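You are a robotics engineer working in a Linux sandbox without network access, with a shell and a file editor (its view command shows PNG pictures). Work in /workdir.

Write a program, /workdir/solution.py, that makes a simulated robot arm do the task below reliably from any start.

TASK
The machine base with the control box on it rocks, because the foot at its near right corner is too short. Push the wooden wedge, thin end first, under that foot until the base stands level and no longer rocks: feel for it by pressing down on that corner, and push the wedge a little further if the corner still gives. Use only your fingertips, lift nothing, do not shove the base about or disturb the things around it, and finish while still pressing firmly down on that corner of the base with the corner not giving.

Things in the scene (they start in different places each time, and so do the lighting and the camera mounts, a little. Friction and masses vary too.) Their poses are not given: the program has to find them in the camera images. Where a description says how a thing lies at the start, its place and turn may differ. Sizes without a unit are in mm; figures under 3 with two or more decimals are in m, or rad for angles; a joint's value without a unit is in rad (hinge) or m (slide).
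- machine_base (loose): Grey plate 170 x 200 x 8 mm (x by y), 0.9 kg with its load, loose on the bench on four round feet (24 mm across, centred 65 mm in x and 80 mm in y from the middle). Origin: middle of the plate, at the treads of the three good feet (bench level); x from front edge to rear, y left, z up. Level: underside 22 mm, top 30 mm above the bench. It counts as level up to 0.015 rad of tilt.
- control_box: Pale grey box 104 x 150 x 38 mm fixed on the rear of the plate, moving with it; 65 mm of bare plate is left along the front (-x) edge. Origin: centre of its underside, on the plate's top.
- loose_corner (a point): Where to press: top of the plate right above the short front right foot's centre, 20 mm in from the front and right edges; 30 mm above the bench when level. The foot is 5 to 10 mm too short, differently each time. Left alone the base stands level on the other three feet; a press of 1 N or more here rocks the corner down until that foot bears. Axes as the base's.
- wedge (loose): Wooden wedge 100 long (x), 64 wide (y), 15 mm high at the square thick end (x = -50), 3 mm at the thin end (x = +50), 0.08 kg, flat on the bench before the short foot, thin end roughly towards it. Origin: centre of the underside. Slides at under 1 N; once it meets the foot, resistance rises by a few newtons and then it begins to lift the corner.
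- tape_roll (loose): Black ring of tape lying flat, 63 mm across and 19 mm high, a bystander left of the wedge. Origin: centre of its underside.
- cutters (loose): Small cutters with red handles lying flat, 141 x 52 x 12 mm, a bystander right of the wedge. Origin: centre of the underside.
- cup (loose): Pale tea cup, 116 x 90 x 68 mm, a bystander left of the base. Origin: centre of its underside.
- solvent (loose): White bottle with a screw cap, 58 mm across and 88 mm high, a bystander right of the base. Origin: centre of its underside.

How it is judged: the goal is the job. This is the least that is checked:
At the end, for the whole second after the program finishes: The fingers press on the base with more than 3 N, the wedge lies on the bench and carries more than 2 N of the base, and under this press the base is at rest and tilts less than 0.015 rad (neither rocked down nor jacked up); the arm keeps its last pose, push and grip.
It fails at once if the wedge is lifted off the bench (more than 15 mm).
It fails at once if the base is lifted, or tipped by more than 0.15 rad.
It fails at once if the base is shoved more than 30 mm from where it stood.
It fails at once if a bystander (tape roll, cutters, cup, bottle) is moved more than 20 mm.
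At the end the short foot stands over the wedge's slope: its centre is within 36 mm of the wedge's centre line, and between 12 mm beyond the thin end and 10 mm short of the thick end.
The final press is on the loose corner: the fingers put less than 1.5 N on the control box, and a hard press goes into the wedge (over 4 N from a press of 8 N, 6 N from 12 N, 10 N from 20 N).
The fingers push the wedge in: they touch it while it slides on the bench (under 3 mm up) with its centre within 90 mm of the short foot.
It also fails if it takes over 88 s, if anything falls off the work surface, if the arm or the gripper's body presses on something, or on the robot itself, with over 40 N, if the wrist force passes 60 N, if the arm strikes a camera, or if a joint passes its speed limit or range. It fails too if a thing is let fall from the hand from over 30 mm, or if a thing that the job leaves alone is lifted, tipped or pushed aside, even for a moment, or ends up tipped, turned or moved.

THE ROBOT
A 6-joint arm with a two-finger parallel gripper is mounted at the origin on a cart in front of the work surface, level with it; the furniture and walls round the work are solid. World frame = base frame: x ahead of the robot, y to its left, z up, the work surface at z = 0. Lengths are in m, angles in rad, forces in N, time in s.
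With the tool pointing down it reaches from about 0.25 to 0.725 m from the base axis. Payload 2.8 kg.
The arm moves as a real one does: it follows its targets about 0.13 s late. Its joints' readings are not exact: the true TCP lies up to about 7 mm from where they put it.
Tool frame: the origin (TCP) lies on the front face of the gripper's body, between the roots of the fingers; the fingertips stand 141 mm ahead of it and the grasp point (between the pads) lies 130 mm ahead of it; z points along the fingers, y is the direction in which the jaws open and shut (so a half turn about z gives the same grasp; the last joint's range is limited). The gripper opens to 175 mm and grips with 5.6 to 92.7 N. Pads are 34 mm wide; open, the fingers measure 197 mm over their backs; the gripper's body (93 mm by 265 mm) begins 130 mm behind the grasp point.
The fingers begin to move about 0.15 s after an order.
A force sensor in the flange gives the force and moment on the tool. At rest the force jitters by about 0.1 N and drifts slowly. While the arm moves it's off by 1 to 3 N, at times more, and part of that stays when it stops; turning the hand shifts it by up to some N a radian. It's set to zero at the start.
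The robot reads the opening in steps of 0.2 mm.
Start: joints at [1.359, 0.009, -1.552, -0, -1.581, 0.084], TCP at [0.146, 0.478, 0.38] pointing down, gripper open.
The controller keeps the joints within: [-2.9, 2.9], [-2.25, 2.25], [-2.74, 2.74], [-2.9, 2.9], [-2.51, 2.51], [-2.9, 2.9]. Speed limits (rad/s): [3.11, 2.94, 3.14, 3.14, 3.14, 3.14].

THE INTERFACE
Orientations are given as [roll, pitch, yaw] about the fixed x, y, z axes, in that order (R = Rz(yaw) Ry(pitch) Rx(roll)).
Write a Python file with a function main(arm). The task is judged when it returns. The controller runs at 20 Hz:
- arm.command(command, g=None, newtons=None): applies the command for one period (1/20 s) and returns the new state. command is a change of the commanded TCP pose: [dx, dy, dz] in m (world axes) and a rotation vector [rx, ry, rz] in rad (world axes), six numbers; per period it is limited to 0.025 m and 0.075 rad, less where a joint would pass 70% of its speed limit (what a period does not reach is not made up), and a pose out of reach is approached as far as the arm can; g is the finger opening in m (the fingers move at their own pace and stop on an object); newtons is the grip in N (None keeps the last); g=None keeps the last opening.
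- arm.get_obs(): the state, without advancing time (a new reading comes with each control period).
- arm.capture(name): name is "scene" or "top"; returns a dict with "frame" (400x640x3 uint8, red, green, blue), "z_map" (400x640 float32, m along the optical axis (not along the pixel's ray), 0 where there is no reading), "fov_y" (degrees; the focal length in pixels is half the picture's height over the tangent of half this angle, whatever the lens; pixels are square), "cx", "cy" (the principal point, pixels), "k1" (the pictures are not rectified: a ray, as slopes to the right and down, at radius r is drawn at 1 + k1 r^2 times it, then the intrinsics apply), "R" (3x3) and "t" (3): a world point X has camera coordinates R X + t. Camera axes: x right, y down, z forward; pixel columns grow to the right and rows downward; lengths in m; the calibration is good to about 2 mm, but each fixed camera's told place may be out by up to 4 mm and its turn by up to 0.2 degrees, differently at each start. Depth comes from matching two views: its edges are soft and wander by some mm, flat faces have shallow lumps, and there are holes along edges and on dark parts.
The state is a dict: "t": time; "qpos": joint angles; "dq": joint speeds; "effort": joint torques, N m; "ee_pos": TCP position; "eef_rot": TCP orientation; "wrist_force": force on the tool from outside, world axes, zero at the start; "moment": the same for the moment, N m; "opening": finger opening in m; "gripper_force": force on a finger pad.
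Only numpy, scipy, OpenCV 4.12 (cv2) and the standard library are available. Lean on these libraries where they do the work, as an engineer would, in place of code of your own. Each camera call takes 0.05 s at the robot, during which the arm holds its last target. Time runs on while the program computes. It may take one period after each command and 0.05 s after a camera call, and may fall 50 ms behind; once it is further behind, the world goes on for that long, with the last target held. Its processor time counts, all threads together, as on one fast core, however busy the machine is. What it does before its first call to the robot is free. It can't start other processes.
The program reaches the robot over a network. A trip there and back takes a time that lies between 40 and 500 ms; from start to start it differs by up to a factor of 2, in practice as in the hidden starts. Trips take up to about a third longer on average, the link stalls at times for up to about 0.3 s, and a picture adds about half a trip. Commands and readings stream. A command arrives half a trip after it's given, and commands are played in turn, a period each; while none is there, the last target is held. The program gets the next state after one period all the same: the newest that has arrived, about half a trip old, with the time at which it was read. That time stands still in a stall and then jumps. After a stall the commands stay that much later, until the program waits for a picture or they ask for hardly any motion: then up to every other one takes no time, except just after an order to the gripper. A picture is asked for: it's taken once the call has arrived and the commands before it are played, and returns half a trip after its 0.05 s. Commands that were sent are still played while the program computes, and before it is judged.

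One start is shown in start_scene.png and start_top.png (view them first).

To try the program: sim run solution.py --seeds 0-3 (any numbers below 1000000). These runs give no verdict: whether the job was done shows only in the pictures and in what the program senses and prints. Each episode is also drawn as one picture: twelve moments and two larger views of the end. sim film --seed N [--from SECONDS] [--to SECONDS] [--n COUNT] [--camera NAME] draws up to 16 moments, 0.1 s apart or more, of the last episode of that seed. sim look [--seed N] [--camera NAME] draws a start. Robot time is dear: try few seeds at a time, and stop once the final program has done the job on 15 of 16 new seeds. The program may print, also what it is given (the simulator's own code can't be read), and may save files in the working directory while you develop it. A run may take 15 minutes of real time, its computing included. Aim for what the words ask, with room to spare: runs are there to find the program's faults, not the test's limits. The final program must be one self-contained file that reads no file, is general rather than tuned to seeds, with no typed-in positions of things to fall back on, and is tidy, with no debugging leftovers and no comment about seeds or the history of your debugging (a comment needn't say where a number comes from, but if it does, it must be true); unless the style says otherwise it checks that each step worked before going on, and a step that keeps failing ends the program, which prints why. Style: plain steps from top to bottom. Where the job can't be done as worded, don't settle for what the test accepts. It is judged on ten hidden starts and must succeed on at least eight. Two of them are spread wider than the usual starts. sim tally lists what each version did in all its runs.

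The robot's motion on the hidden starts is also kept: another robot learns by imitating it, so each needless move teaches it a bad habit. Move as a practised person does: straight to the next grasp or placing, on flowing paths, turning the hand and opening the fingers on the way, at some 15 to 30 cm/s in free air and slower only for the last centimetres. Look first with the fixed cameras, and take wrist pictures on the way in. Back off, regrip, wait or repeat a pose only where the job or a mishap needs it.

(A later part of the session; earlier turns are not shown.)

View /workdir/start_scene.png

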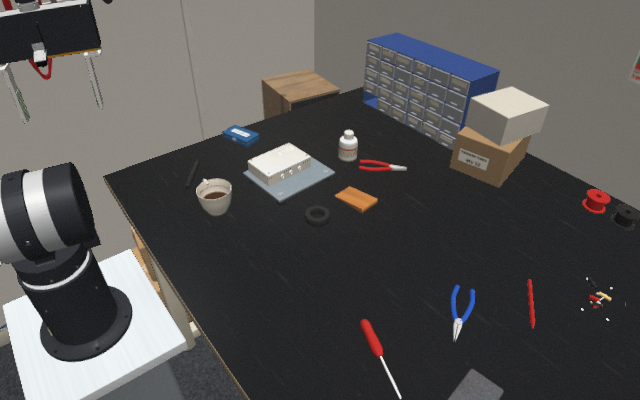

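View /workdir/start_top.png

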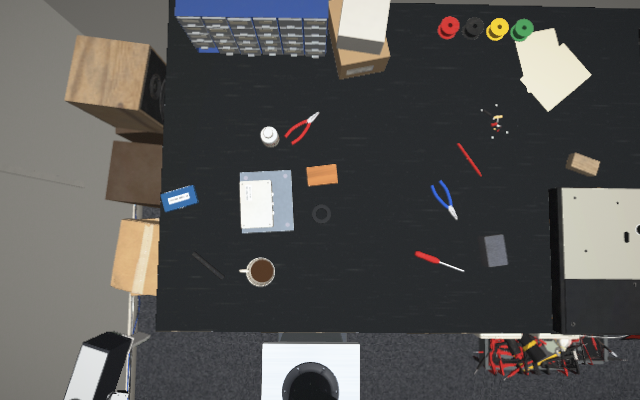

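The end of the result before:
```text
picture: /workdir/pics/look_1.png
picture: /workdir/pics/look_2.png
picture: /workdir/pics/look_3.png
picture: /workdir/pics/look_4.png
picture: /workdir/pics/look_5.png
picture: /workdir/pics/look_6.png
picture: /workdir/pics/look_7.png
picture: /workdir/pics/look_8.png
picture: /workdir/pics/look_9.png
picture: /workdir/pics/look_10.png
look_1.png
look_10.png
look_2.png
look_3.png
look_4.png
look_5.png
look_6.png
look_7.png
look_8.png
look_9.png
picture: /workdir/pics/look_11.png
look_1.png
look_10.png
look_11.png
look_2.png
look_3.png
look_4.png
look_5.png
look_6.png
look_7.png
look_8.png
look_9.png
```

```bash
cd /workdir; python3 -c "
import cv2,numpy as np,pickle
ims=[cv2.imread(f'pics/look_{i}.png') for i in range(1,11)];print(ims[0].shape)
ims=[cv2.resize(i,(640,400)) for i in ims]+[pickle.load(open(f'dev/cap{i}.pkl','rb'))['top0']['frame'][...,::-1] for i in range(6)]
ims=[i[20:380,100:580] for i in ims]
cv2.imwrite('dev/v.png',np.vstack([np.hstack(ims[k:k+4]) for k in range(0,16,4)]))"
```

View /workdir/dev/v.png

```text
(400, 640, 3)
```

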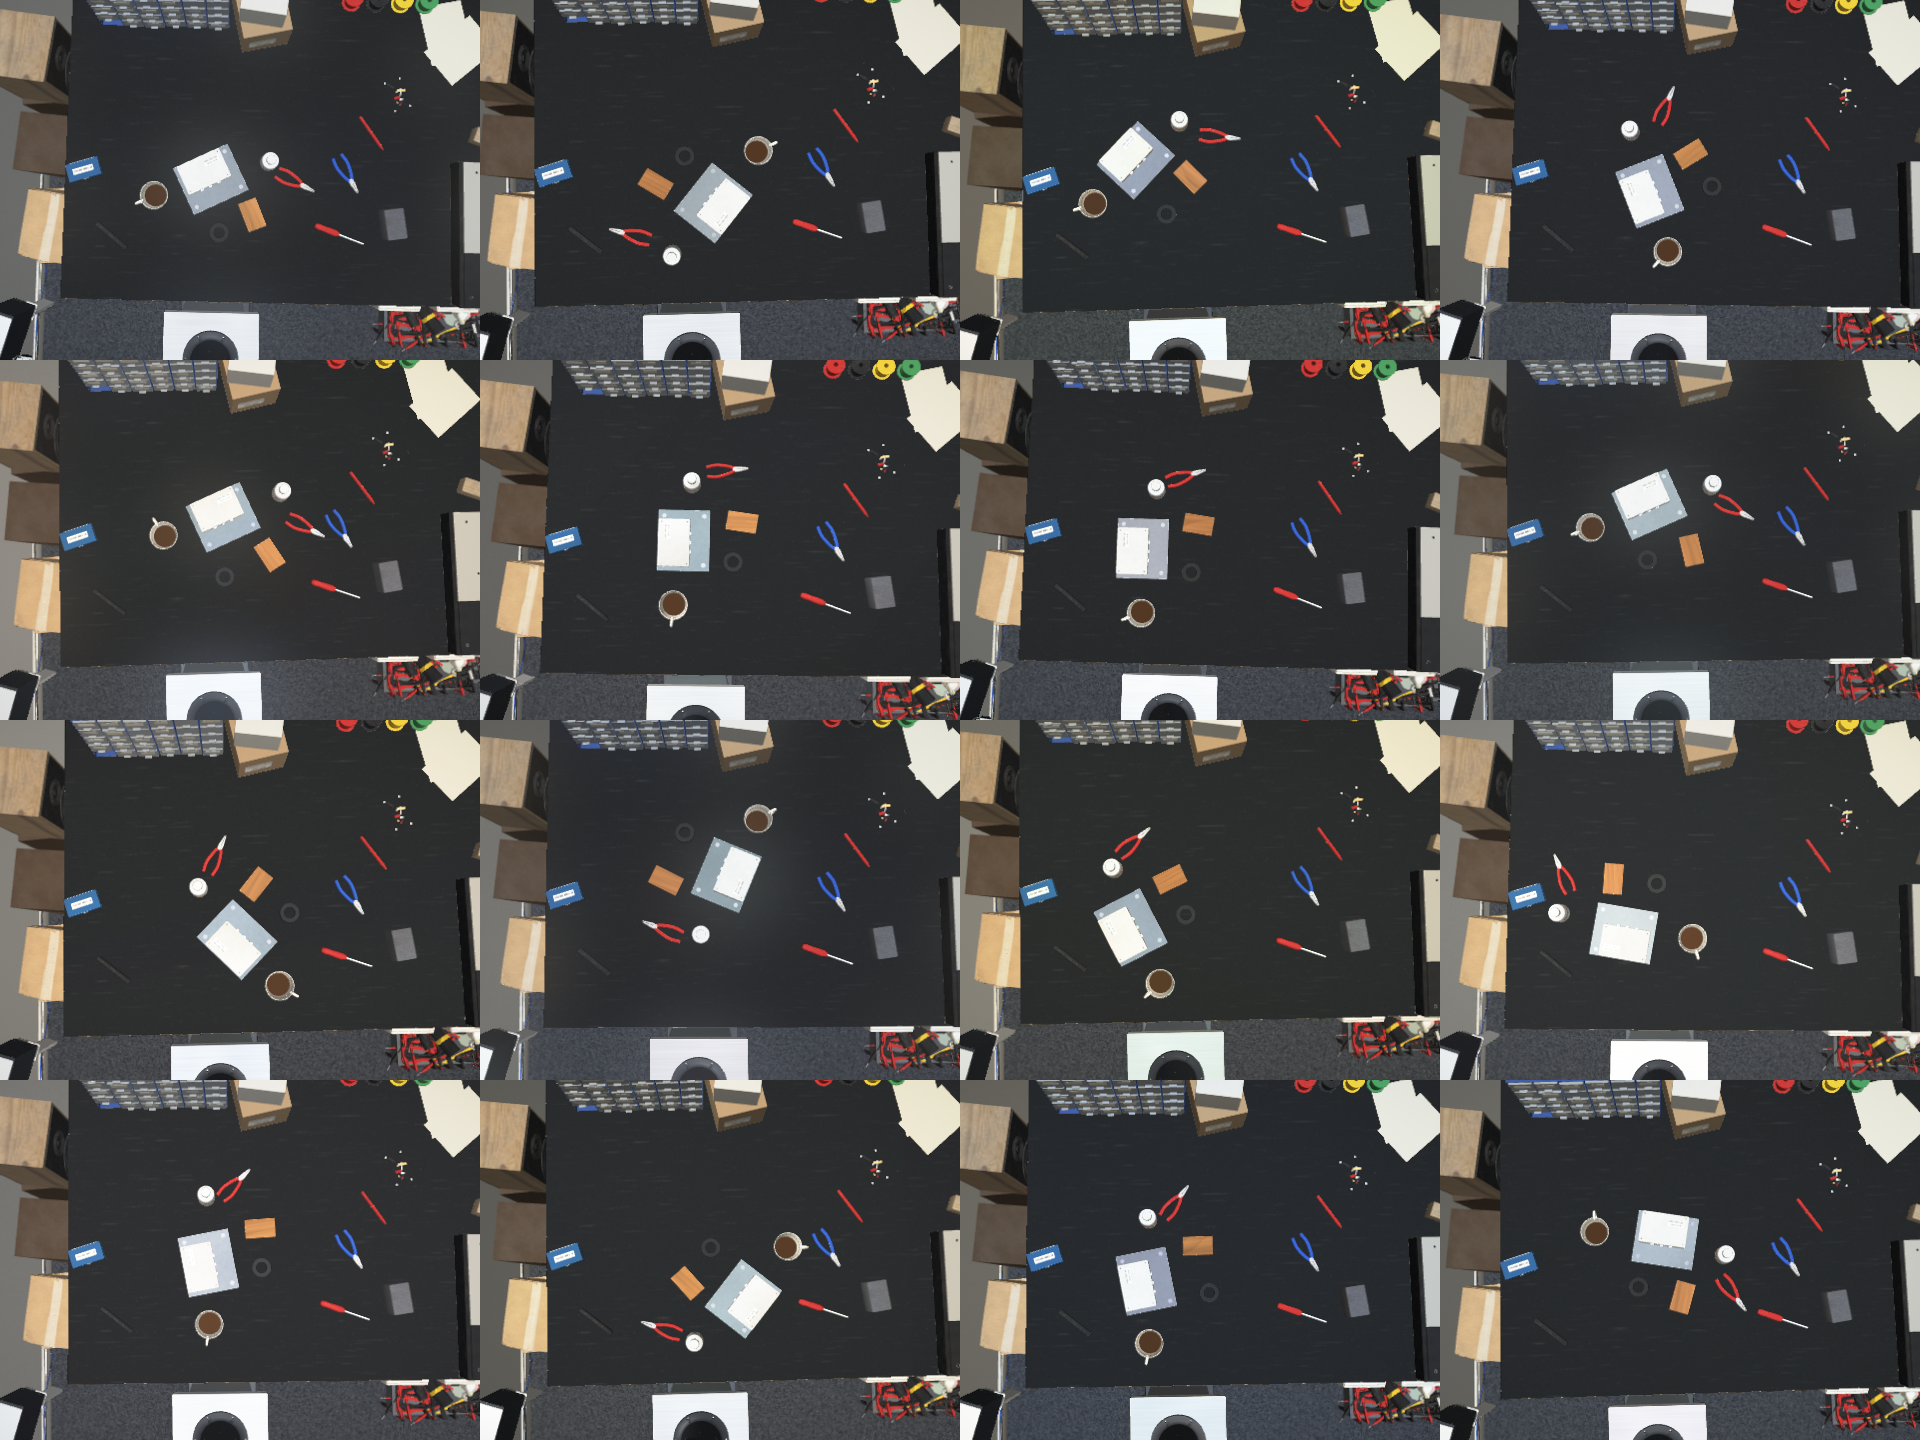

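```bash
cd /workdir; cat > dev/percep.py <<'E'
import cv2
import numpy as np
from scipy.optimize import least_squares
from scipy.spatial.transform import Rotation

PLATE = np.array([0.170, 0.200])
PLATE_TOP = 0.030
BOX_TOP = 0.068
SHORT_FOOT = np.array([-0.065, -0.080])
FOOT_RADIUS = 0.012
WEDGE = np.array([0.100, 0.064])
WEDGE_THIN, WEDGE_THICK = 0.003, 0.015
SLOPE = (WEDGE_THICK - WEDGE_THIN) / WEDGE[0]


class Failure(Exception):
    """A step did not work; the message says why."""


def turn(yaw):
    """Planar rotation; its columns are the turned x and y axes."""
    return np.array([[np.cos(yaw), -np.sin(yaw)], [np.sin(yaw), np.cos(yaw)]])


def wrap(angle):
    return (angle + np.pi) % (2 * np.pi) - np.pi


# ---------------------------------------------------------------- seeing

class View:
    """One picture, with the means to turn its pixels into world points."""

    def __init__(self, shot):
        self.rgb, self.depth = shot["frame"], shot["z_map"]
        focal = self.depth.shape[0] / 2 / np.tan(np.radians(shot["fov_y"]) / 2)
        self.K = np.array([[focal, 0, shot["cx"]], [0, focal, shot["cy"]], [0, 0, 1]])
        self.lens = np.array([shot["k1"], 0, 0, 0])
        self.R = np.asarray(shot["R"])
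        self.eye = -self.R.T @ shot["t"]

    def rays(self, pixels):
        slopes = cv2.undistortPoints(np.float64(pixels).reshape(-1, 1, 2), self.K, self.lens)
        return np.c_[slopes[:, 0], np.ones(len(slopes))] @ self.R

    def at_height(self, pixels, z):
        """World x, y of the pixels, taken to lie at height z."""
        rays = self.rays(pixels)
        return self.eye[:2] + rays[:, :2] * ((z - self.eye[2]) / rays[:, 2])[:, None]

    def points(self, mask):
        """World points of the masked pixels that have a depth."""
        v, u = np.nonzero(mask & (self.depth > 0))
        return self.eye + self.rays(np.c_[u, v]) * self.depth[v, u, None]

    def outline(self, shade, blob, zoom=4):
        """Sub-pixel outline of a blob, where `shade` is half way from its rim to the ground."""
        x, y, w, h = cv2.boundingRect(blob.astype(np.uint8))
        x, y = max(x - 4, 0), max(y - 4, 0)
        crop = np.s_[y:y + h + 8, x:x + w + 8]
        shade, blob = np.float32(shade[crop]), blob[crop].astype(np.uint8)
        near = cv2.dilate(blob, np.ones((5, 5)))
        level = (np.percentile(shade[blob > 0], 30) + np.median(shade[near == 0])) / 2
        fine = cv2.resize(shade * near, None, fx=zoom, fy=zoom, interpolation=cv2.INTER_LINEAR)
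        contours, _ = cv2.findContours(np.uint8(fine > level), cv2.RETR_EXTERNAL, cv2.CHAIN_APPROX_NONE)
        return (max(contours, key=cv2.contourArea)[:, 0] + 0.5) / zoom - 0.5 + [x, y]


def rectangles(view, mask, size, z):
    """Blobs of the mask that look like a rectangle of this size at height z: (blob, centre, yaw)."""
    mask = cv2.morphologyEx(mask.astype(np.uint8), cv2.MORPH_OPEN, np.ones((3, 3)))
    for contour in cv2.findContours(mask, cv2.RETR_EXTERNAL, cv2.CHAIN_APPROX_NONE)[0]:
        if len(contour) < 30:
            continue
        edge = np.float32(view.at_height(contour[:, 0], z))
        centre, sides, degrees = cv2.minAreaRect(edge)
        if (np.abs(np.sort(sides) - np.sort(size)).max() < 0.018
                and cv2.contourArea(edge) > 0.8 * sides[0] * sides[1]):
            crossed = (sides[0] > sides[1]) != (size[0] > size[1])
            blob = cv2.drawContours(np.zeros_like(mask), [contour], 0, 1, cv2.FILLED) > 0
            yield blob, np.array(centre), np.radians(degrees + 90 * crossed)


def fit_rectangle(edge, size, centre, yaw):
    """Centre and yaw of the rectangle of known size that best fits the edge points."""
    def misfit(p):
        return (np.abs((edge - p[:2]) @ turn(p[2])) - size / 2).max(axis=1) - p[3]
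    p = least_squares(misfit, [*centre, yaw, 0], loss="soft_l1", f_scale=0.001, x_scale=[1, 1, 10, 1]).x
    return p[:2], p[2]


def find_base(view):
    """Centre and yaw of the plate: a pale rectangle with the box standing on its rear."""
    grey = cv2.cvtColor(view.rgb, cv2.COLOR_RGB2GRAY)
    bench = np.median(grey)
    for contrast in (50, 30, 80):
        for blob, centre, yaw in rectangles(view, grey > bench + contrast, PLATE, PLATE_TOP):
            points = view.points(blob)
            box = points[np.abs(points[:, 2] - BOX_TOP) < 0.015, :2]
            if not 0.25 < len(box) / len(points) < 0.7:
                continue
            if (box.mean(axis=0) - centre) @ turn(yaw)[:, 0] < 0:
                yaw += np.pi
            edge = view.at_height(view.outline(grey, blob), PLATE_TOP)
            clear_of_box = (edge - centre) @ turn(yaw)[:, 0] < PLATE[0] / 2 - 0.015
            return fit_rectangle(edge[clear_of_box], PLATE, centre, yaw)
    raise Failure("the machine base is not in the picture")


def find_wedge(view, foot):
    """Centre and yaw of the wedge: the wood-coloured rectangle that points at the short foot."""
    warmth = view.rgb[..., 0].astype(np.float32) - view.rgb[..., 2]
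    hue = cv2.cvtColor(view.rgb, cv2.COLOR_RGB2HSV)[..., 0]
    middle = (WEDGE_THIN + WEDGE_THICK) / 2
    for blob, centre, yaw in rectangles(view, (warmth > 40) & (hue > 5) & (hue < 25), WEDGE, middle):
        if np.linalg.norm(foot - centre) > 0.25:
            continue
        if (foot - centre) @ turn(yaw)[:, 0] < 0:
            yaw += np.pi
        pixels = view.outline(warmth, blob)
        along = (view.at_height(pixels, middle) - centre) @ turn(yaw)[:, 0]
        return fit_rectangle(view.at_height(pixels, middle - SLOPE * along), WEDGE, centre, yaw)
    raise Failure("the wedge is not in the picture near the short foot")
E
cat > dev/tp.py <<'E'
import sys,pickle,glob,time; sys.path.insert(0,'dev')
from percep import *
np.set_printoptions(precision=4,suppress=True)
for i in range(len(glob.glob('dev/cap*.pkl'))):
    d=pickle.load(open(f'dev/cap{i}.pkl','rb'))
    for k in ('top0','top2'):
        t=time.time(); v=View(d[k]); c,y=find_base(v); f=c+turn(y)@SHORT_FOOT; w,wy=find_wedge(v,f)
        print(i,c,round(wrap(y),3),'foot',f,'wedge',w,'dyaw %.3f'%wrap(wy-y),'foot in wedge',(f-w)@turn(wy),'r %.3f'%np.linalg.norm(w-turn(wy)[:,0]*.085),'%.3f s'%(time.time()-t))
E
python3 dev/tp.py; python3 -c "
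import cv2
i=cv2.imread('start_scene.png');cv2.imwrite('dev/v.png',cv2.resize(i[:140,:140],None,fx=6,fy=6,interpolation=cv2.INTER_CUBIC))"
```

View /workdir/dev/v.png

```text
0 [0.4973 0.1426] 2.03 foot [0.5979 0.1198] wedge [0.6531 0.0133] dyaw -0.038 foot in wedge [0.1198 0.0069] r 0.691 0.097 s
0 [0.4973 0.1426] 2.03 foot [0.5979 0.1198] wedge [0.6531 0.0133] dyaw -0.038 foot in wedge [0.1198 0.0069] r 0.691 0.019 s
1 [0.5058 0.1181] 2.977 foot [0.583  0.1864] wedge [0.685  0.1568] dyaw 0.087 foot in wedge [ 0.1039 -0.0216] r 0.784 0.032 s
1 [0.5058 0.1181] 2.978 foot [0.583  0.1864] wedge [0.685  0.1568] dyaw 0.086 foot in wedge [ 0.1039 -0.0216] r 0.784 0.036 s
2 [0.5859 0.0284] 1.75 foot [ 0.6762 -0.0213] wedge [ 0.7005 -0.1466] dyaw -0.137 foot in wedge [0.1262 0.0189] r 0.741 0.043 s
2 [0.5859 0.0284] 1.75 foot [ 0.6762 -0.0213] wedge [ 0.7005 -0.1466] dyaw -0.137 foot in wedge [0.1262 0.019 ] r 0.741 0.033 s
3 [ 0.4658 -0.1511] -2.261 foot [ 0.4455 -0.05  ] wedge [0.5221 0.0319] dyaw -0.176 foot in wedge [0.1114 0.0128] r 0.593 0.044 s
3 [ 0.4658 -0.1511] -2.261 foot [ 0.4455 -0.05  ] wedge [0.5221 0.0319] dyaw -0.176 foot in wedge [0.1114 0.0128] r 0.593 0.032 s
4 [0.5373 0.0994] 1.753 foot [0.6278 0.05  ] wedge [ 0.654  -0.0753] dyaw -0.184 foot in wedge [0.1252 0.0264] r 0.673 0.035 s
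4 [0.5373 0.0994] 1.753 foot [0.6278 0.05  ] wedge [ 0.654  -0.0753] dyaw -0.184 foot in wedge [0.1252 0.0265] r 0.673 0.031 s
5 [ 0.6866 -0.0385] -0.177 foot [ 0.6085 -0.1058] wedge [ 0.4988 -0.0894] dyaw -0.131 foot in wedge [0.1095 0.0177] r 0.423 0.025 s
5 [ 0.6866 -0.0385] -0.177 foot [ 0.6085 -0.1058] wedge [ 0.4988 -0.0894] dyaw -0.131 foot in wedge [0.1095 0.0177] r 0.423 0.025 s
```

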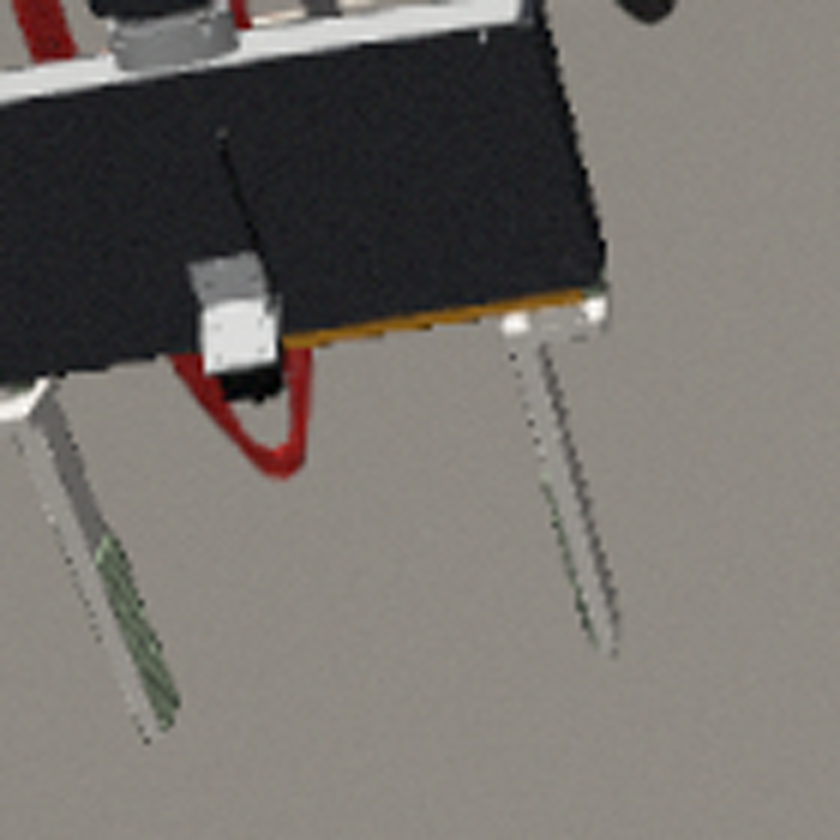

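```bash
cd /workdir; cat dev/percep.py > dev/exp1.py; cat >> dev/exp1.py <<'E'
import pickle
def main(arm):
    v=View(arm.capture("top")); c,y=find_base(v); f=c+turn(y)@SHORT_FOOT; w,wy=find_wedge(v,f)
    s=arm.get_obs(); L=[]
    P=s["ee_pos"].copy(); R=Rotation.from_euler("xyz",s["eef_rot"]); tag=""
    def step(p,r=None,g=None):
        nonlocal P,R,s
        r=R if r is None else r
        s=arm.command(np.r_[p-P,(r*R.inv()).as_rotvec()],g); P=p.copy(); R=r
        L.append(dict(s,cmd=P.copy(),tag=tag))
    def go(p,T,r=None,g=None):
        p0,r0=P.copy(),R; rv=((r or R)*R.inv()).as_rotvec(); n=int(T*20)
        for i in range(1,n+1):
            u=i/n; u=u*u*(3-2*u); step(p0+(p-p0)*u,Rotation.from_rotvec(rv*u)*r0,g)
    def wait(T):
        for _ in range(int(T*20)): step(P)
    def guard(d,vel,F,dist):
        f0=np.mean([l["wrist_force"] for l in L[-4:]],0)
        for _ in range(int(dist/vel*20)):
            step(P+np.array(d)*vel/20)
            if -(s["wrist_force"]-f0)@d>F: break
    yaw=np.arctan2(*(f-w)[::-1]); d=np.r_[turn(yaw)[:,0],0]
    Rd=Rotation.from_euler("xyz",[np.pi,0,yaw]); H=.141
    try:
        tag="travel"; go(np.r_[f,H+.045],3.5,Rd,0.024); wait(.6)
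        tag="press0"; guard([0,0,-1],.006,6,.035); wait(.8)
        tag="up"; go(np.r_[f,H+.05],.6); b=w-d[:2]*.082; go(np.r_[b,H+.05],1.2); go(np.r_[b,H+.012],.7); wait(.5)
        tag="bench"; guard([0,0,-1],.006,4,.025); wait(.8)
        tag="lift"; go(s["ee_pos"]*[0,0,1]+P*[1,1,0]+[0,0,.005],.4); wait(.3)
        tag="fast"; go(np.r_[f-d[:2]*(.012+.1+.017-.005),P[2]],1.5); wait(.3)
        tag="push"; guard(d,.012,2.5,.07); wait(.8)
        tag="over"; go(P-d*.005,.3); go(P+[0,0,.045],.6); go(np.r_[f,H+.045],1.); wait(.5)
        tag="press1"; guard([0,0,-1],.006,8,.035); wait(1.5)
    finally:
        pickle.dump((L,f,w,wy,d),open("/workdir/dev/log.pkl","wb"))
E
sim run dev/exp1.py --seeds 0
cat > dev/plot.py <<'E'
import numpy as np, cv2
def plot(panels,fn,W=1900,H=230):
    out=[]
    for name,t,ys in panels:
        im=np.full((H,W,3),255,np.uint8); ys=np.array(ys).reshape(len(t),-1); t=np.array(t)
        lo,hi=ys.min(),ys.max(); hi+=1e-9
        X=lambda a:(60+(a-t[0])/(t[-1]-t[0])*(W-70)); Y=lambda a:(H-15-(a-lo)/(hi-lo)*(H-30))
        for k in np.arange(np.ceil(t[0]),t[-1]):
            cv2.line(im,(int(X(k)),0),(int(X(k)),H),(225,)*3); cv2.putText(im,"%d"%k,(int(X(k)),H-2),0,.4,(0,0,0))
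        st=10**np.floor(np.log10((hi-lo)/3)); st*= 2 if (hi-lo)/st>12 else 1
        for k in np.arange(np.ceil(lo/st)*st,hi,st):
            cv2.line(im,(60,int(Y(k))),(W,int(Y(k))),(225,)*3); cv2.putText(im,"%.3g"%k,(0,int(Y(k))),0,.4,(0,0,0))
        for j,col in zip(range(ys.shape[1]),[(0,0,220),(0,150,0),(220,0,0),(0,0,0),(200,0,200),(0,170,200)]):
            cv2.polylines(im,[np.int32(np.c_[X(t),Y(ys[:,j])])],False,col,1,cv2.LINE_AA)
        cv2.putText(im,name,(70,14),0,.5,(0,0,0)); out.append(im)
    cv2.imwrite(fn,np.vstack(out))
E
cat > dev/p1.py <<'E'
import pickle,sys; sys.path.insert(0,'dev')
from plot import *
L,f,w,wy,d=pickle.load(open('dev/log.pkl','rb'))
A=lambda k:np.array([l[k] for l in L]); t=A('t'); B=np.c_[d,[-d[1],d[0],0],[0,0,1]]
plot([('tip z',t,np.minimum(np.c_[A('ee_pos')[:,2],A('cmd')[:,2]]-.141,.06)*1e3),('along',t,np.clip((A('ee_pos')-np.r_[f,0])@d,-.25,.1)*1e3),('F',t,A('wrist_force')@B),('F clip',t,np.clip(A('wrist_force')@B,-5,5)),('M',t,np.clip(A('moment')@B,-1.5,1.5)),('dt',t,np.r_[0,np.diff(t)])],'dev/v.png',H=280)
E
python3 dev/p1.py
```

View /workdir/dev/v.png

```text
seed 0: ran (28.52 s)
  peaks (forces smoothed over 0.04 s; joint_speed as a share of its limit): {'wrist_N': 24.83, 'joint_speed': 0.36}
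seed 0 drawn, picture: /workdir/pics/film_7_0.png
1 run
```

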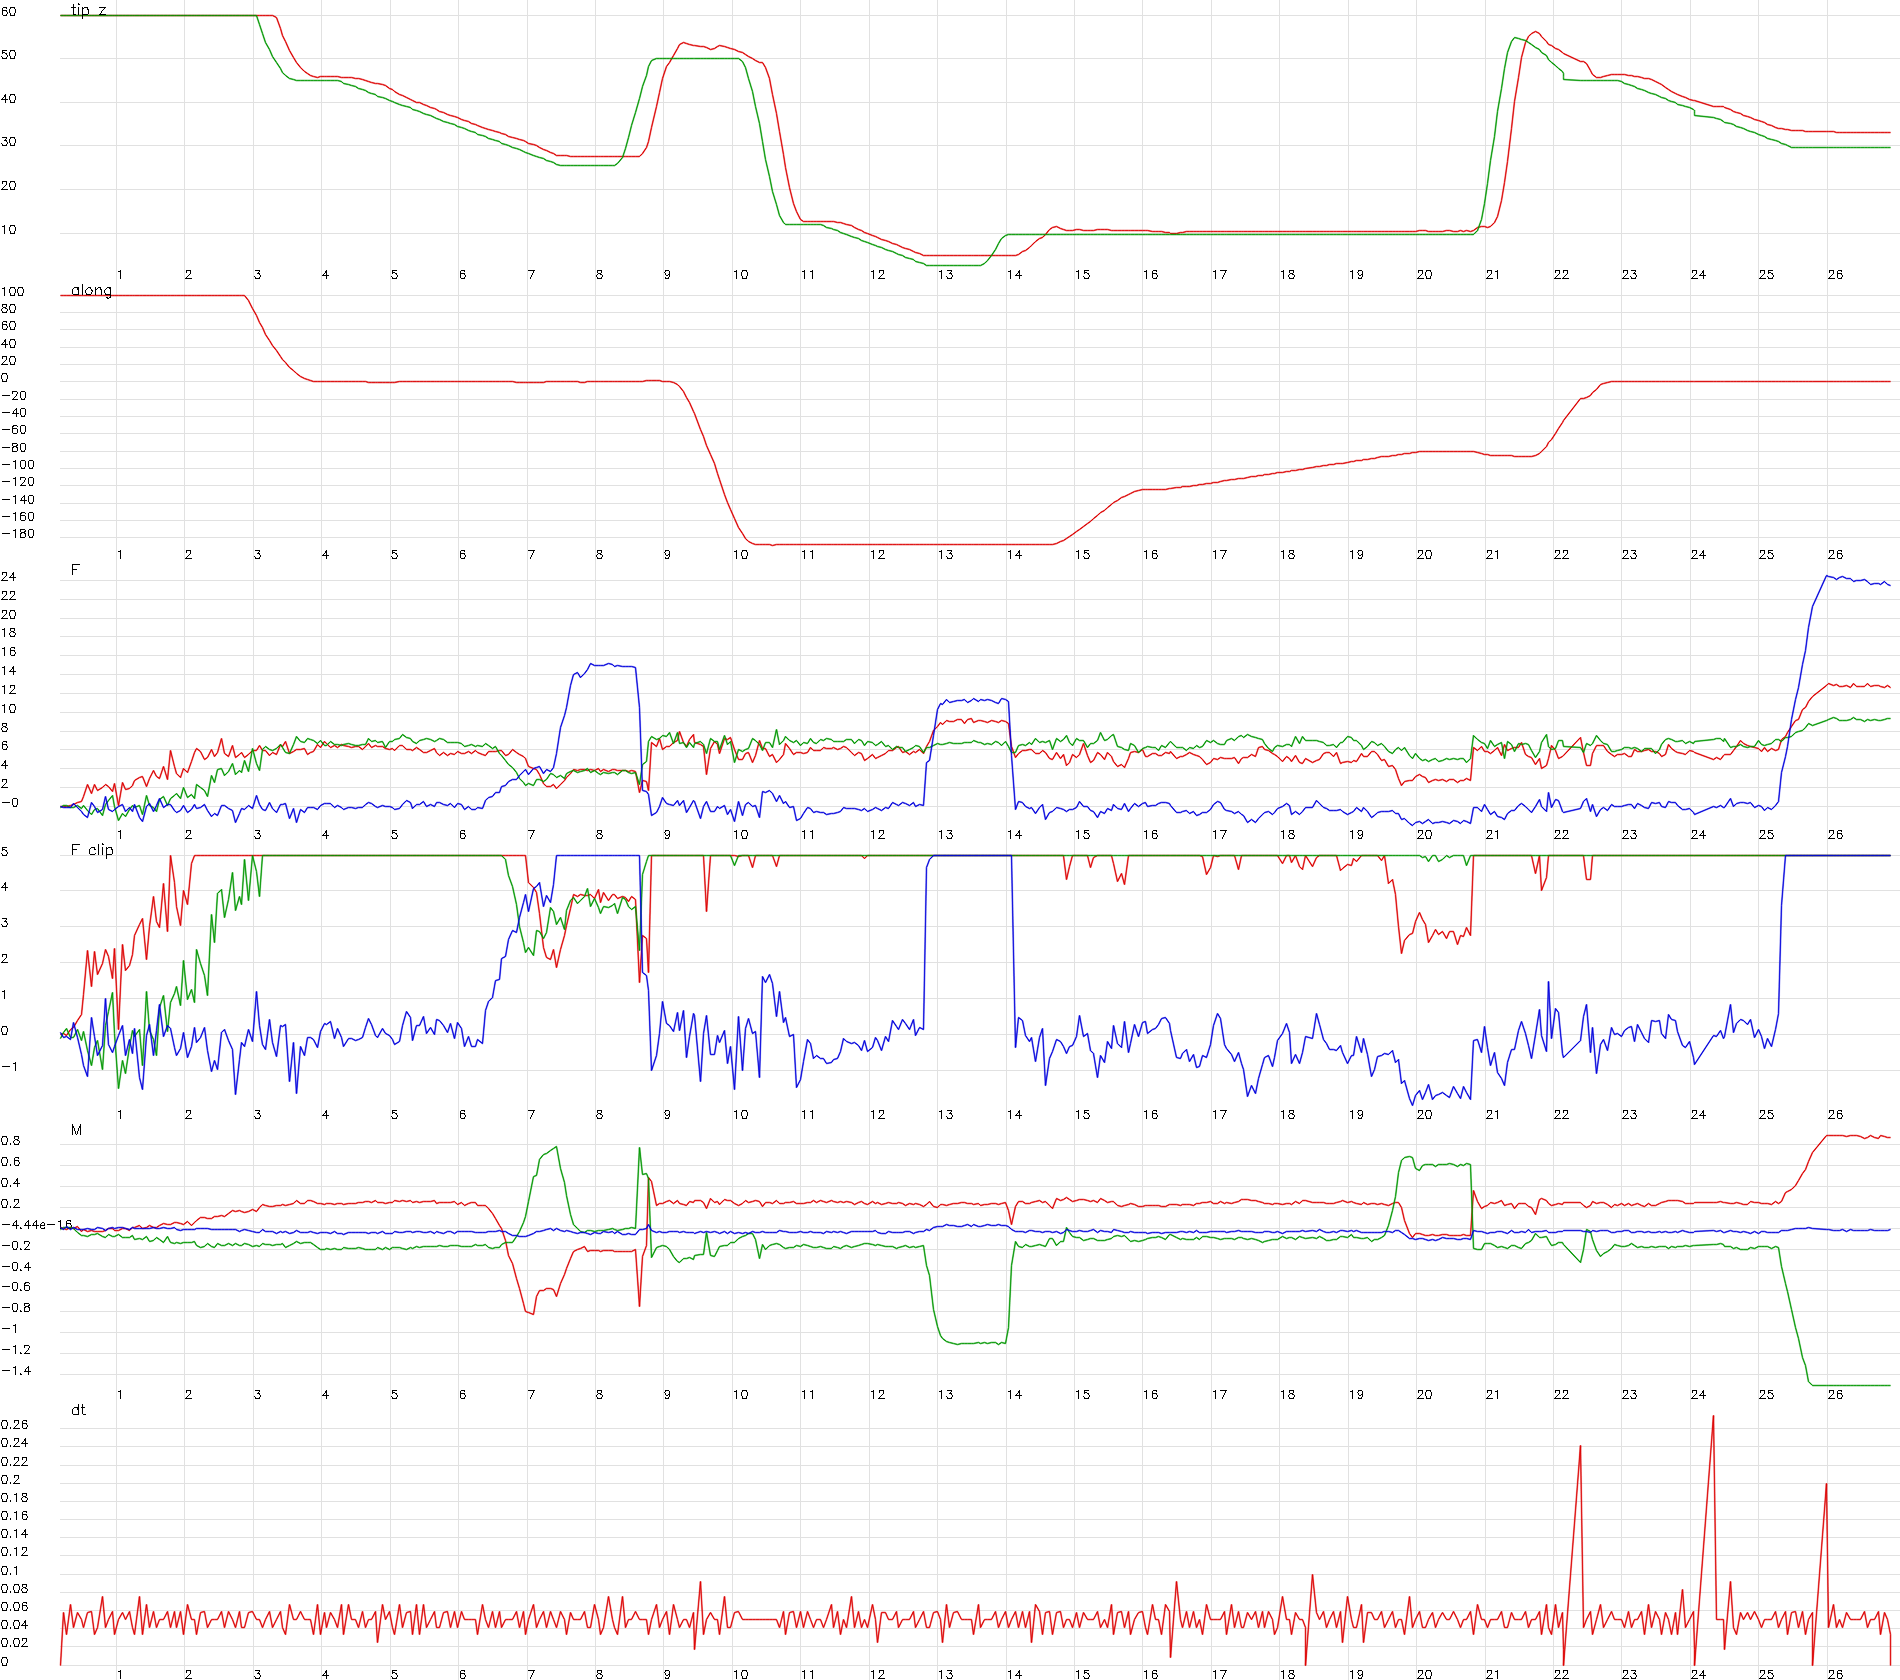

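View /workdir/pics/film_7_0.png

```bash
cd /workdir; cat > dev/p2.py <<'E'
import pickle,numpy as np
from scipy.optimize import least_squares
np.set_printoptions(precision=2,suppress=True,linewidth=200)
L,f,w,wy,d=pickle.load(open('dev/log.pkl','rb'))
B=np.c_[d,[-d[1],d[0],0],[0,0,1]]
for l in L:
    t=l['t']
    if 6.1<t<8 or 12.6<t<13.3 or 14.7<t<15.2 or 19.3<t<20.2 or 25.1<t<26.2:
        print('%.2f'%t,l['tag'],((l['ee_pos']-np.r_[f,.141])@B*1e3),((l['cmd']-np.r_[f,.141])@B*1e3),l['wrist_force']@B,l['moment']@B)
q=np.array([l['qpos'] for l in L]);p=np.array([l['ee_pos'] for l in L])
np.set_printoptions(precision=4)
print(q[::40]); 
r=np.hypot(p[:,0],p[:,1]); print('lat',(np.arctan2(p[:,1],p[:,0])-q[:,0])[::40]*r[::40])
a2=q[:,1]; a3=q[:,1]-q[:,2]; a5=a3-q[:,4]
print(a5[::40])
def res(x):
    return np.r_[x[0]+x[2]*np.sin(a2)+x[3]*np.cos(a2)+x[4]*np.sin(a3)+x[5]*np.cos(a3)+x[6]*np.sin(a5)-r, x[1]+x[2]*np.cos(a2)-x[3]*np.sin(a2)+x[4]*np.cos(a3)-x[5]*np.sin(a3)+x[6]*np.cos(a5)-p[:,2]]
s=least_squares(res,np.ones(7)*.1);print(s.x,np.abs(s.fun).max())
E
python3 dev/p2.py
```

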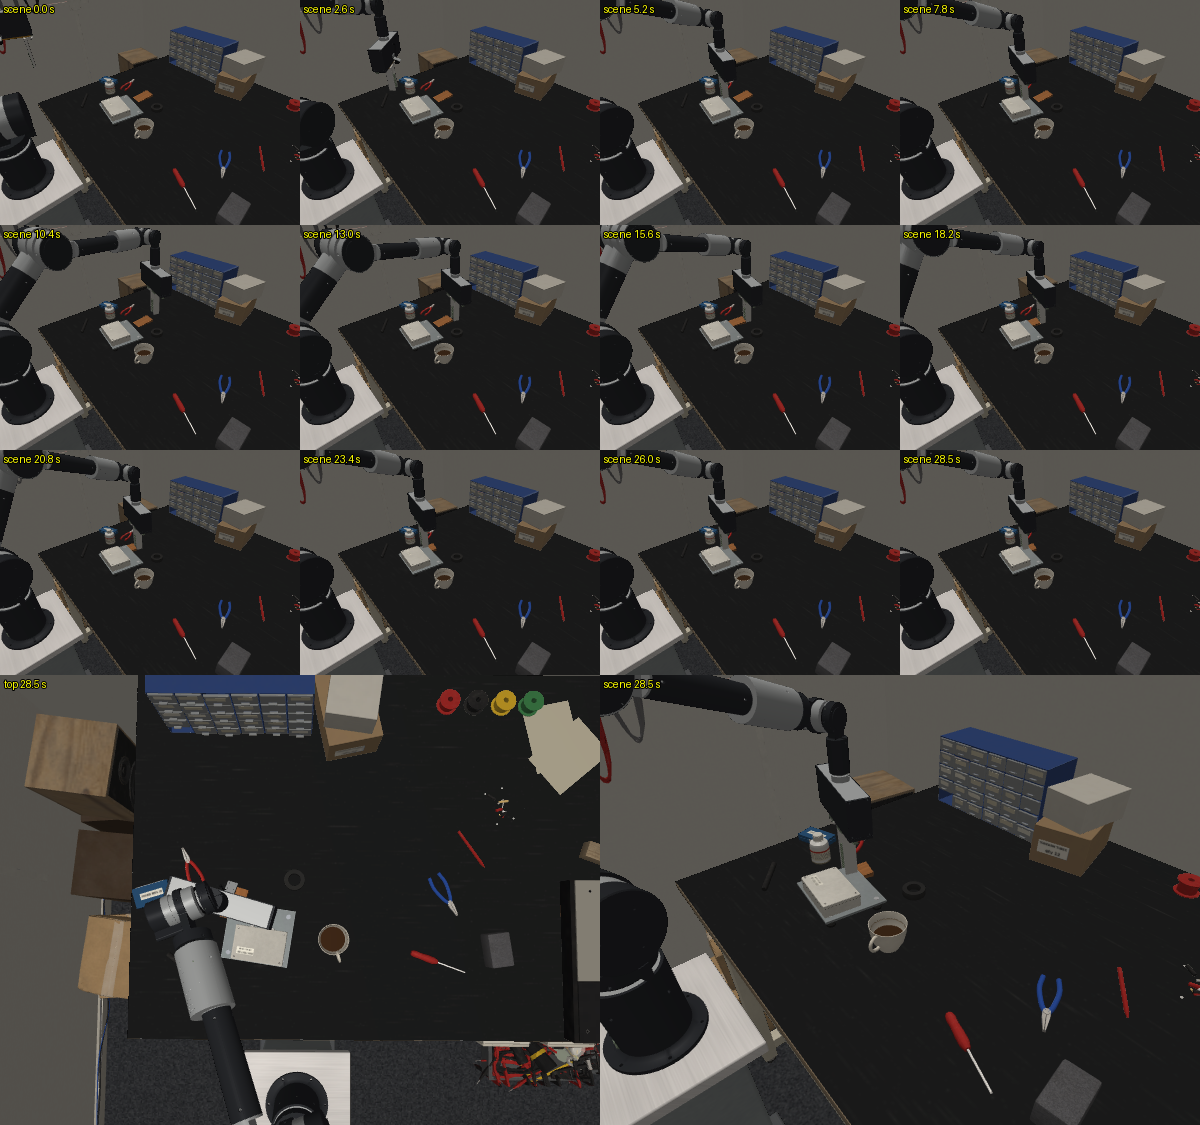

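```text
6.14 press0 [-0.07 -0.09 35.52] [ 0.   0.  33.6] [ 5.82  6.5  -0.05] [ 0.24 -0.17 -0.03]
6.19 press0 [-0.03 -0.14 35.21] [ 0.   0.  33.3] [ 5.67  6.6  -0.34] [ 0.24 -0.17 -0.03]
6.24 press0 [-0.03 -0.14 34.91] [ 0.  0. 33.] [ 5.91  6.41 -0.33] [ 0.25 -0.15 -0.04]
6.28 press0 [-0.03 -0.14 34.7 ] [ 0.   0.  32.7] [ 5.68  6.52 -0.15] [ 0.22 -0.16 -0.04]
6.34 press0 [-0.03 -0.14 34.3 ] [ 0.   0.  32.4] [ 5.5   6.32 -0.24] [ 0.22 -0.16 -0.04]
6.39 press0 [-0.03 -0.14 34.01] [ 0.   0.  32.1] [5.46 6.69 0.67] [ 0.22 -0.15 -0.04]
6.43 press0 [-0.05 -0.16 33.8 ] [ 0.   0.  31.8] [5.79 6.46 0.92] [ 0.19 -0.18 -0.03]
6.49 press0 [-0.09 -0.19 33.52] [ 0.   0.  31.5] [5.86 6.17 1.04] [ 0.15 -0.19 -0.03]
6.53 press0 [-0.12 -0.21 33.31] [ 0.   0.  31.2] [5.87 6.39 1.51] [ 0.09 -0.19 -0.03]
6.59 press0 [-0.15 -0.25 33.  ] [ 0.   0.  30.9] [5.96 5.58 1.53] [ 0.02 -0.18 -0.02]
6.63 press0 [-0.19 -0.27 32.77] [ 0.   0.  30.6] [5.99 5.36 2.11] [-0.   -0.15 -0.03]
6.68 press0 [-0.23 -0.31 32.51] [ 0.   0.  30.3] [5.45 4.87 2.18] [-0.12 -0.13 -0.03]
6.73 press0 [-0.27 -0.35 32.24] [ 0.  0. 30.] [5.55 4.43 2.64] [-0.26 -0.14 -0.05]
6.78 press0 [-0.32 -0.39 31.98] [ 0.   0.  29.7] [6.06 4.11 2.89] [-0.34 -0.14 -0.06]
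6.84 press0 [-0.37 -0.43 31.68] [ 0.   0.  29.4] [5.74 3.61 2.84] [-0.48 -0.08 -0.07]
6.88 press0 [-0.41 -0.46 31.46] [ 0.   0.  29.1] [5.5  3.   3.25] [-0.58 -0.03 -0.08]
6.94 press0 [-0.46 -0.51 31.13] [ 0.   0.  28.8] [5.26 2.56 3.68] [-0.72  0.05 -0.08]
6.97 press0 [-0.49 -0.54 30.95] [ 0.   0.  28.5] [5.13 2.27 3.89] [-0.8   0.12 -0.07]
7.03 press0 [-0.52 -0.55 30.66] [ 0.   0.  28.2] [4.23 2.41 3.41] [-0.81  0.25 -0.07]
7.09 press0 [-0.54 -0.56 30.25] [ 0.   0.  27.9] [4.08 2.21 4.08] [-0.83  0.49 -0.05]
7.13 press0 [-0.53 -0.54 29.99] [ 0.   0.  27.6] [3.96 2.9  4.12] [-0.65  0.51 -0.03]
7.18 press0 [-0.45 -0.47 29.64] [ 0.   0.  27.3] [3.36 2.88 4.23] [-0.59  0.66 -0.03]
7.24 press0 [-0.37 -0.41 29.2 ] [ 0.  0. 27.] [2.43 2.67 3.55] [-0.59  0.71 -0.02]
7.28 press0 [-0.32 -0.36 28.9 ] [ 0.   0.  26.7] [2.15 2.83 3.87] [-0.58  0.72 -0.01]
7.34 press0 [-0.26 -0.32 28.48] [ 0.   0.  26.4] [2.1  3.53 3.68] [-0.57  0.74 -0.01]
7.39 press0 [-0.22 -0.28 28.14] [ 0.   0.  26.1] [2.36 3.44 4.18] [-0.59  0.77 -0.02]
7.43 press0 [-0.22 -0.29 27.9 ] [ 0.   0.  25.8] [1.87 3.07 5.58] [-0.65  0.78 -0.01]
7.49 press0 [-0.27 -0.32 27.78] [ 0.   0.  25.5] [2.35 3.27 8.39] [-0.53  0.57 -0.02]
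7.54 press0 [-0.28 -0.34 27.74] [ 0.   0.  25.5] [2.76 2.93 9.67] [-0.44  0.43 -0.03]
7.58 press0 [-0.29 -0.35 27.7 ] [ 0.   0.  25.5] [ 3.04  3.45 10.55] [-0.39  0.31 -0.02]
7.63 press0 [-0.32 -0.36 27.64] [ 0.   0.  25.5] [ 3.5   3.74 12.83] [-0.29  0.13 -0.03]
7.68 press0 [-0.33 -0.37 27.61] [ 0.   0.  25.5] [ 3.89  3.82 14.07] [-0.22  0.04 -0.04]
7.73 press0 [-0.33 -0.37 27.6 ] [ 0.   0.  25.5] [ 3.85  3.66 14.22] [-0.2  -0.   -0.05]
7.78 press0 [-0.33 -0.37 27.6 ] [ 0.   0.  25.5] [ 3.89  3.73 13.72] [-0.19 -0.03 -0.04]
7.84 press0 [-0.34 -0.37 27.6 ] [ 0.   0.  25.5] [ 3.88  3.84 14.08] [-0.18 -0.04 -0.04]
7.88 press0 [-0.33 -0.37 27.59] [ 0.   0.  25.5] [ 3.86  4.08 14.56] [-0.22 -0.02 -0.05]
7.92 press0 [-0.33 -0.37 27.57] [ 0.   0.  25.5] [ 3.89  3.57 15.19] [-0.21 -0.02 -0.06]
7.99 press0 [-0.33 -0.37 27.57] [ 0.   0.  25.5] [ 3.8   3.78 14.96] [-0.21 -0.03 -0.04]
12.64 bench [-188.21   -0.12    5.82] [-188.17   -0.      3.9 ] [5.84 6.21 0.43] [ 0.22 -0.18 -0.05]
12.68 bench [-188.21   -0.12    5.57] [-188.17   -0.      3.6 ] [ 5.73  6.44 -0.02] [ 0.24 -0.18 -0.04]
12.73 bench [-188.21   -0.12    5.27] [-188.17   -0.      3.3 ] [6.01 6.38 0.19] [ 0.23 -0.17 -0.03]
12.79 bench [-188.21   -0.12    4.91] [-188.17   -0.      3.  ] [5.63 5.73 0.14] [ 0.21 -0.17 -0.03]
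12.83 bench [-188.21   -0.12    4.83] [-188.17   -0.      2.7 ] [6.33 6.24 4.66] [ 0.23 -0.36 -0.02]
12.88 bench [-188.22   -0.12    4.83] [-188.17   -0.      2.7 ] [6.89 6.26 4.86] [ 0.25 -0.45 -0.02]
12.93 bench [-188.22   -0.12    4.8 ] [-188.17   -0.      2.7 ] [8.06 6.47 7.55] [ 0.21 -0.78  0.01]
12.99 bench [-188.22   -0.12    4.78] [-188.17   -0.      2.7 ] [ 8.47  6.69 10.31] [ 0.2  -0.94  0.01]
13.04 bench [-188.22   -0.12    4.77] [-188.17   -0.      2.7 ] [ 8.87  6.63 10.92] [ 0.22 -1.03  0.01]
13.07 bench [-188.22   -0.12    4.77] [-188.17   -0.      2.7 ] [ 8.72  6.62 10.88] [ 0.23 -1.05  0.01]
13.13 bench [-188.22   -0.12    4.77] [-188.17   -0.      2.7 ] [ 9.18  6.71 11.35] [ 0.22 -1.09  0.03]
13.18 bench [-188.22   -0.12    4.77] [-188.17   -0.      2.7 ] [ 9.07  6.8  11.05] [ 0.23 -1.09  0.03]
13.23 bench [-188.22   -0.12    4.77] [-188.17   -0.      2.7 ] [ 9.04  6.7  11.16] [ 0.24 -1.1   0.03]
13.29 bench [-188.22   -0.12    4.77] [-188.17   -0.      2.7 ] [ 9.26  6.73 11.28] [ 0.24 -1.11  0.02]
14.73 fast [-186.2     1.01   11.43] [-176.92   -0.      9.76] [ 5.77  7.25 -0.14] [ 0.29 -0.17 -0.03]
14.79 fast [-184.47    1.46   11.1 ] [-174.31   -0.      9.76] [ 5.06  6.93 -0.19] [ 0.26 -0.12 -0.05]
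14.83 fast [-182.95    1.49   10.87] [-171.54   -0.      9.76] [ 5.56  7.17 -0.34] [ 0.28 -0.12 -0.04]
14.88 fast [-180.83    1.34   10.71] [-168.62   -0.      9.76] [ 4.31  7.56 -0.54] [ 0.29  0.01 -0.02]
14.93 fast [-178.48    1.08   10.69] [-165.58   -0.      9.76] [ 4.68  6.82 -0.34] [ 0.27 -0.04 -0.02]
14.97 fast [-176.32    0.83   10.71] [-162.47   -0.      9.76] [ 5.57  6.46 -0.3 ] [ 0.26 -0.08 -0.03]
15.03 fast [-173.07    0.51   10.73] [-159.29   -0.      9.76] [ 5.21  7.25 -0.06] [ 0.26 -0.09 -0.03]
15.07 fast [-170.64    0.33   10.73] [-156.09   -0.      9.76] [5.55 7.04 0.54] [ 0.28 -0.09 -0.02]
15.13 fast [-167.11    0.13   10.71] [-152.88    0.      9.76] [ 6.71  6.99 -0.05] [ 0.28 -0.12 -0.03]
15.18 fast [-164.      0.02   10.69] [-149.71    0.      9.76] [5.41 6.3  0.03] [ 0.26 -0.11 -0.03]
19.33 push [-88.7   -0.18  10.38] [-85.6   -0.     9.76] [ 5.85  6.92 -1.17] [ 0.24 -0.12 -0.04]
19.38 push [-88.11  -0.17  10.38] [-85.    -0.     9.76] [ 5.8   6.77 -0.98] [ 0.23 -0.11 -0.04]
19.43 push [-87.5   -0.17  10.38] [-84.4   -0.     9.76] [ 5.53  6.52 -0.61] [ 0.23 -0.11 -0.04]
19.49 push [-86.81  -0.17  10.38] [-83.8   -0.     9.76] [ 4.86  6.72 -0.57] [ 0.24 -0.09 -0.04]
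19.53 push [-86.31  -0.18  10.38] [-83.2   -0.     9.76] [ 4.98  6.39 -0.53] [ 0.23 -0.07 -0.03]
19.58 push [-85.74  -0.19  10.38] [-82.6   -0.     9.76] [ 4.21  5.81 -0.56] [ 0.22  0.02 -0.03]
19.64 push [-85.11  -0.21  10.39] [-82.    -0.     9.76] [ 4.31  5.61 -0.46] [ 0.24  0.17 -0.04]
19.68 push [-84.68  -0.22  10.39] [-81.4   -0.     9.76] [ 3.91  6.02 -0.78] [ 0.25  0.31 -0.02]
19.73 push [-84.18  -0.24  10.4 ] [-80.8   -0.     9.76] [ 3.01  6.23 -0.7 ] [ 0.25  0.54 -0.02]
19.78 push [-83.67  -0.26  10.41] [-80.8   -0.     9.76] [ 2.26  5.95 -1.36] [ 0.2   0.65 -0.04]
19.82 push [-83.31  -0.27  10.43] [-80.8   -0.     9.76] [ 2.61  6.25 -1.28] [ 0.08  0.68 -0.06]
19.89 push [-82.39  -0.32  10.45] [-80.8   -0.     9.76] [ 2.77  5.46 -1.8 ] [-0.05  0.69 -0.1 ]
19.93 push [-81.85  -0.34  10.46] [-80.8   -0.     9.76] [ 2.8   5.11 -1.97] [-0.08  0.68 -0.1 ]
19.98 push [-81.29  -0.34  10.49] [-80.8   -0.     9.76] [ 3.14  5.65 -1.71] [-0.05  0.57 -0.1 ]
20.04 push [-80.96  -0.34  10.51] [-80.8   -0.     9.76] [ 3.39  5.14 -1.56] [-0.05  0.55 -0.1 ]
20.08 push [-80.9   -0.34  10.5 ] [-80.8   -0.     9.76] [ 3.21  4.93 -1.82] [-0.06  0.6  -0.1 ]
20.12 push [-80.89  -0.34  10.49] [-80.8   -0.     9.76] [ 3.07  4.97 -1.61] [-0.06  0.61 -0.1 ]
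20.18 push [-80.89  -0.34  10.49] [-80.8   -0.     9.76] [ 2.55  4.81 -1.4 ] [-0.07  0.61 -0.11]
25.13 press1 [ 0.05 -0.24 34.97] [ 0.   0.  31.8] [ 5.87  6.58 -0.12] [ 0.24 -0.17 -0.04]
25.18 press1 [ 0.08 -0.28 34.66] [ 0.   0.  31.5] [ 6.16  6.73 -0.33] [ 0.23 -0.19 -0.04]
25.24 press1 [ 0.1 -0.3 34.3] [ 0.   0.  31.2] [5.91 7.13 0.13] [ 0.26 -0.18 -0.04]
25.28 press1 [ 0.1  -0.3  34.06] [ 0.   0.  30.9] [6.06 7.14 0.57] [ 0.23 -0.18 -0.04]
25.33 press1 [ 0.08 -0.32 33.9 ] [ 0.   0.  30.6] [7.07 6.88 3.6 ] [ 0.26 -0.37 -0.02]
25.39 press1 [ 0.06 -0.33 33.82] [ 0.   0.  30.3] [7.39 7.33 5.3 ] [ 0.34 -0.53 -0.02]
25.43 press1 [ 0.05 -0.34 33.75] [ 0.  0. 30.] [7.82 7.37 6.39] [ 0.35 -0.61 -0.02]
25.48 press1 [ 0.04 -0.35 33.63] [ 0.   0.  29.7] [8.5  7.48 9.27] [ 0.37 -0.78 -0.01]
25.54 press1 [ 0.03 -0.36 33.55] [ 0.   0.  29.7] [ 9.12  7.86 11.41] [ 0.41 -0.95 -0.  ]
25.58 press1 [ 0.02 -0.37 33.5 ] [ 0.   0.  29.7] [ 9.21  7.91 12.61] [ 0.45 -1.05  0.  ]
25.64 press1 [ 0.01 -0.38 33.43] [ 0.   0.  29.7] [10.3   8.07 15.04] [ 0.52 -1.23 -0.  ]
25.68 press1 [ 0.01 -0.38 33.39] [ 0.   0.  29.7] [10.5   8.4  16.61] [ 0.56 -1.32 -0.  ]
25.73 press1 [-0.   -0.39 33.34] [ 0.   0.  29.7] [11.2   8.77 18.97] [ 0.64 -1.47  0.01]
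25.78 press1 [-0.01 -0.39 33.29] [ 0.   0.  29.7] [11.63  8.57 21.2 ] [ 0.73 -1.65  0.  ]
25.78 press1 [-0.01 -0.39 33.29] [ 0.   0.  29.7] [11.63  8.57 21.2 ] [ 0.73 -1.65  0.  ]
25.78 press1 [-0.01 -0.39 33.29] [ 0.   0.  29.7] [11.63  8.57 21.2 ] [ 0.73 -1.65  0.  ]
25.78 press1 [-0.01 -0.39 33.29] [ 0.   0.  29.7] [11.63  8.57 21.2 ] [ 0.73 -1.65  0.  ]
25.98 press1 [-0.03 -0.41 33.2 ] [ 0.   0.  29.7] [12.83  9.14 24.58] [ 0.89 -1.9  -0.01]
26.02 press1 [-0.03 -0.4  33.19] [ 0.   0.  29.7] [13.07  9.19 24.46] [ 0.89 -1.91 -0.01]
26.09 press1 [-0.03 -0.41 33.19] [ 0.   0.  29.7] [12.8   9.43 24.37] [ 0.89 -1.93 -0.02]
26.13 press1 [-0.03 -0.41 33.18] [ 0.   0.  29.7] [13.    9.34 24.14] [ 0.89 -1.92 -0.02]
26.18 press1 [-0.03 -0.41 33.18] [ 0.   0.  29.7] [12.75  9.14 24.34] [ 0.88 -1.9  -0.02]
[[ 1.3586  0.0089 -1.553   0.0001 -1.5809  0.0836]
 [ 0.8105  0.0155 -1.744   0.0001 -1.3809 -1.278 ]
 [ 0.3778  0.4144 -1.4814  0.0001 -1.2465 -2.4817]
 [ 0.3774  0.425  -1.4904  0.0011 -1.2272 -2.4817]
 [ 0.3775  0.4327 -1.4967  0.001  -1.2121 -2.4817]
 [ 0.2326  0.8966 -0.777   0.001  -1.4672 -2.6256]
 [ 0.2274  0.9488 -0.7811  0.0007 -1.4127 -2.6316]
 [ 0.2274  0.9514 -0.7842  0.0006 -1.4091 -2.6318]
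 [ 0.271   0.7496 -1.0851  0.0004 -1.3077 -2.5881]
 [ 0.2872  0.6925 -1.1701  0.0004 -1.28   -2.572 ]
 [ 0.3046  0.6373 -1.2504  0.0007 -1.2544 -2.5547]
 [ 0.333   0.513  -1.339   0.0008 -1.293  -2.5239]
 [ 0.3778  0.4201 -1.486   0.0008 -1.2365 -2.4816]
 [ 0.3778  0.427  -1.4922  0.001  -1.2229 -2.4816]]
lat [-0.0418 -0.0418 -0.0418 -0.0415 -0.0415 -0.0415 -0.0416 -0.0416 -0.0417 -0.0417 -0.0416 -0.0416 -0.0416 -0.0415]
[3.1428 3.1404 3.1423 3.1426 3.1415 3.1407 3.1426 3.1446 3.1424 3.1426 3.142  3.145  3.1425 3.1421]
[0.0016 0.2895 0.3508 0.0003 0.4951 0.0004 0.2652] 5.291998112233465e-05
```

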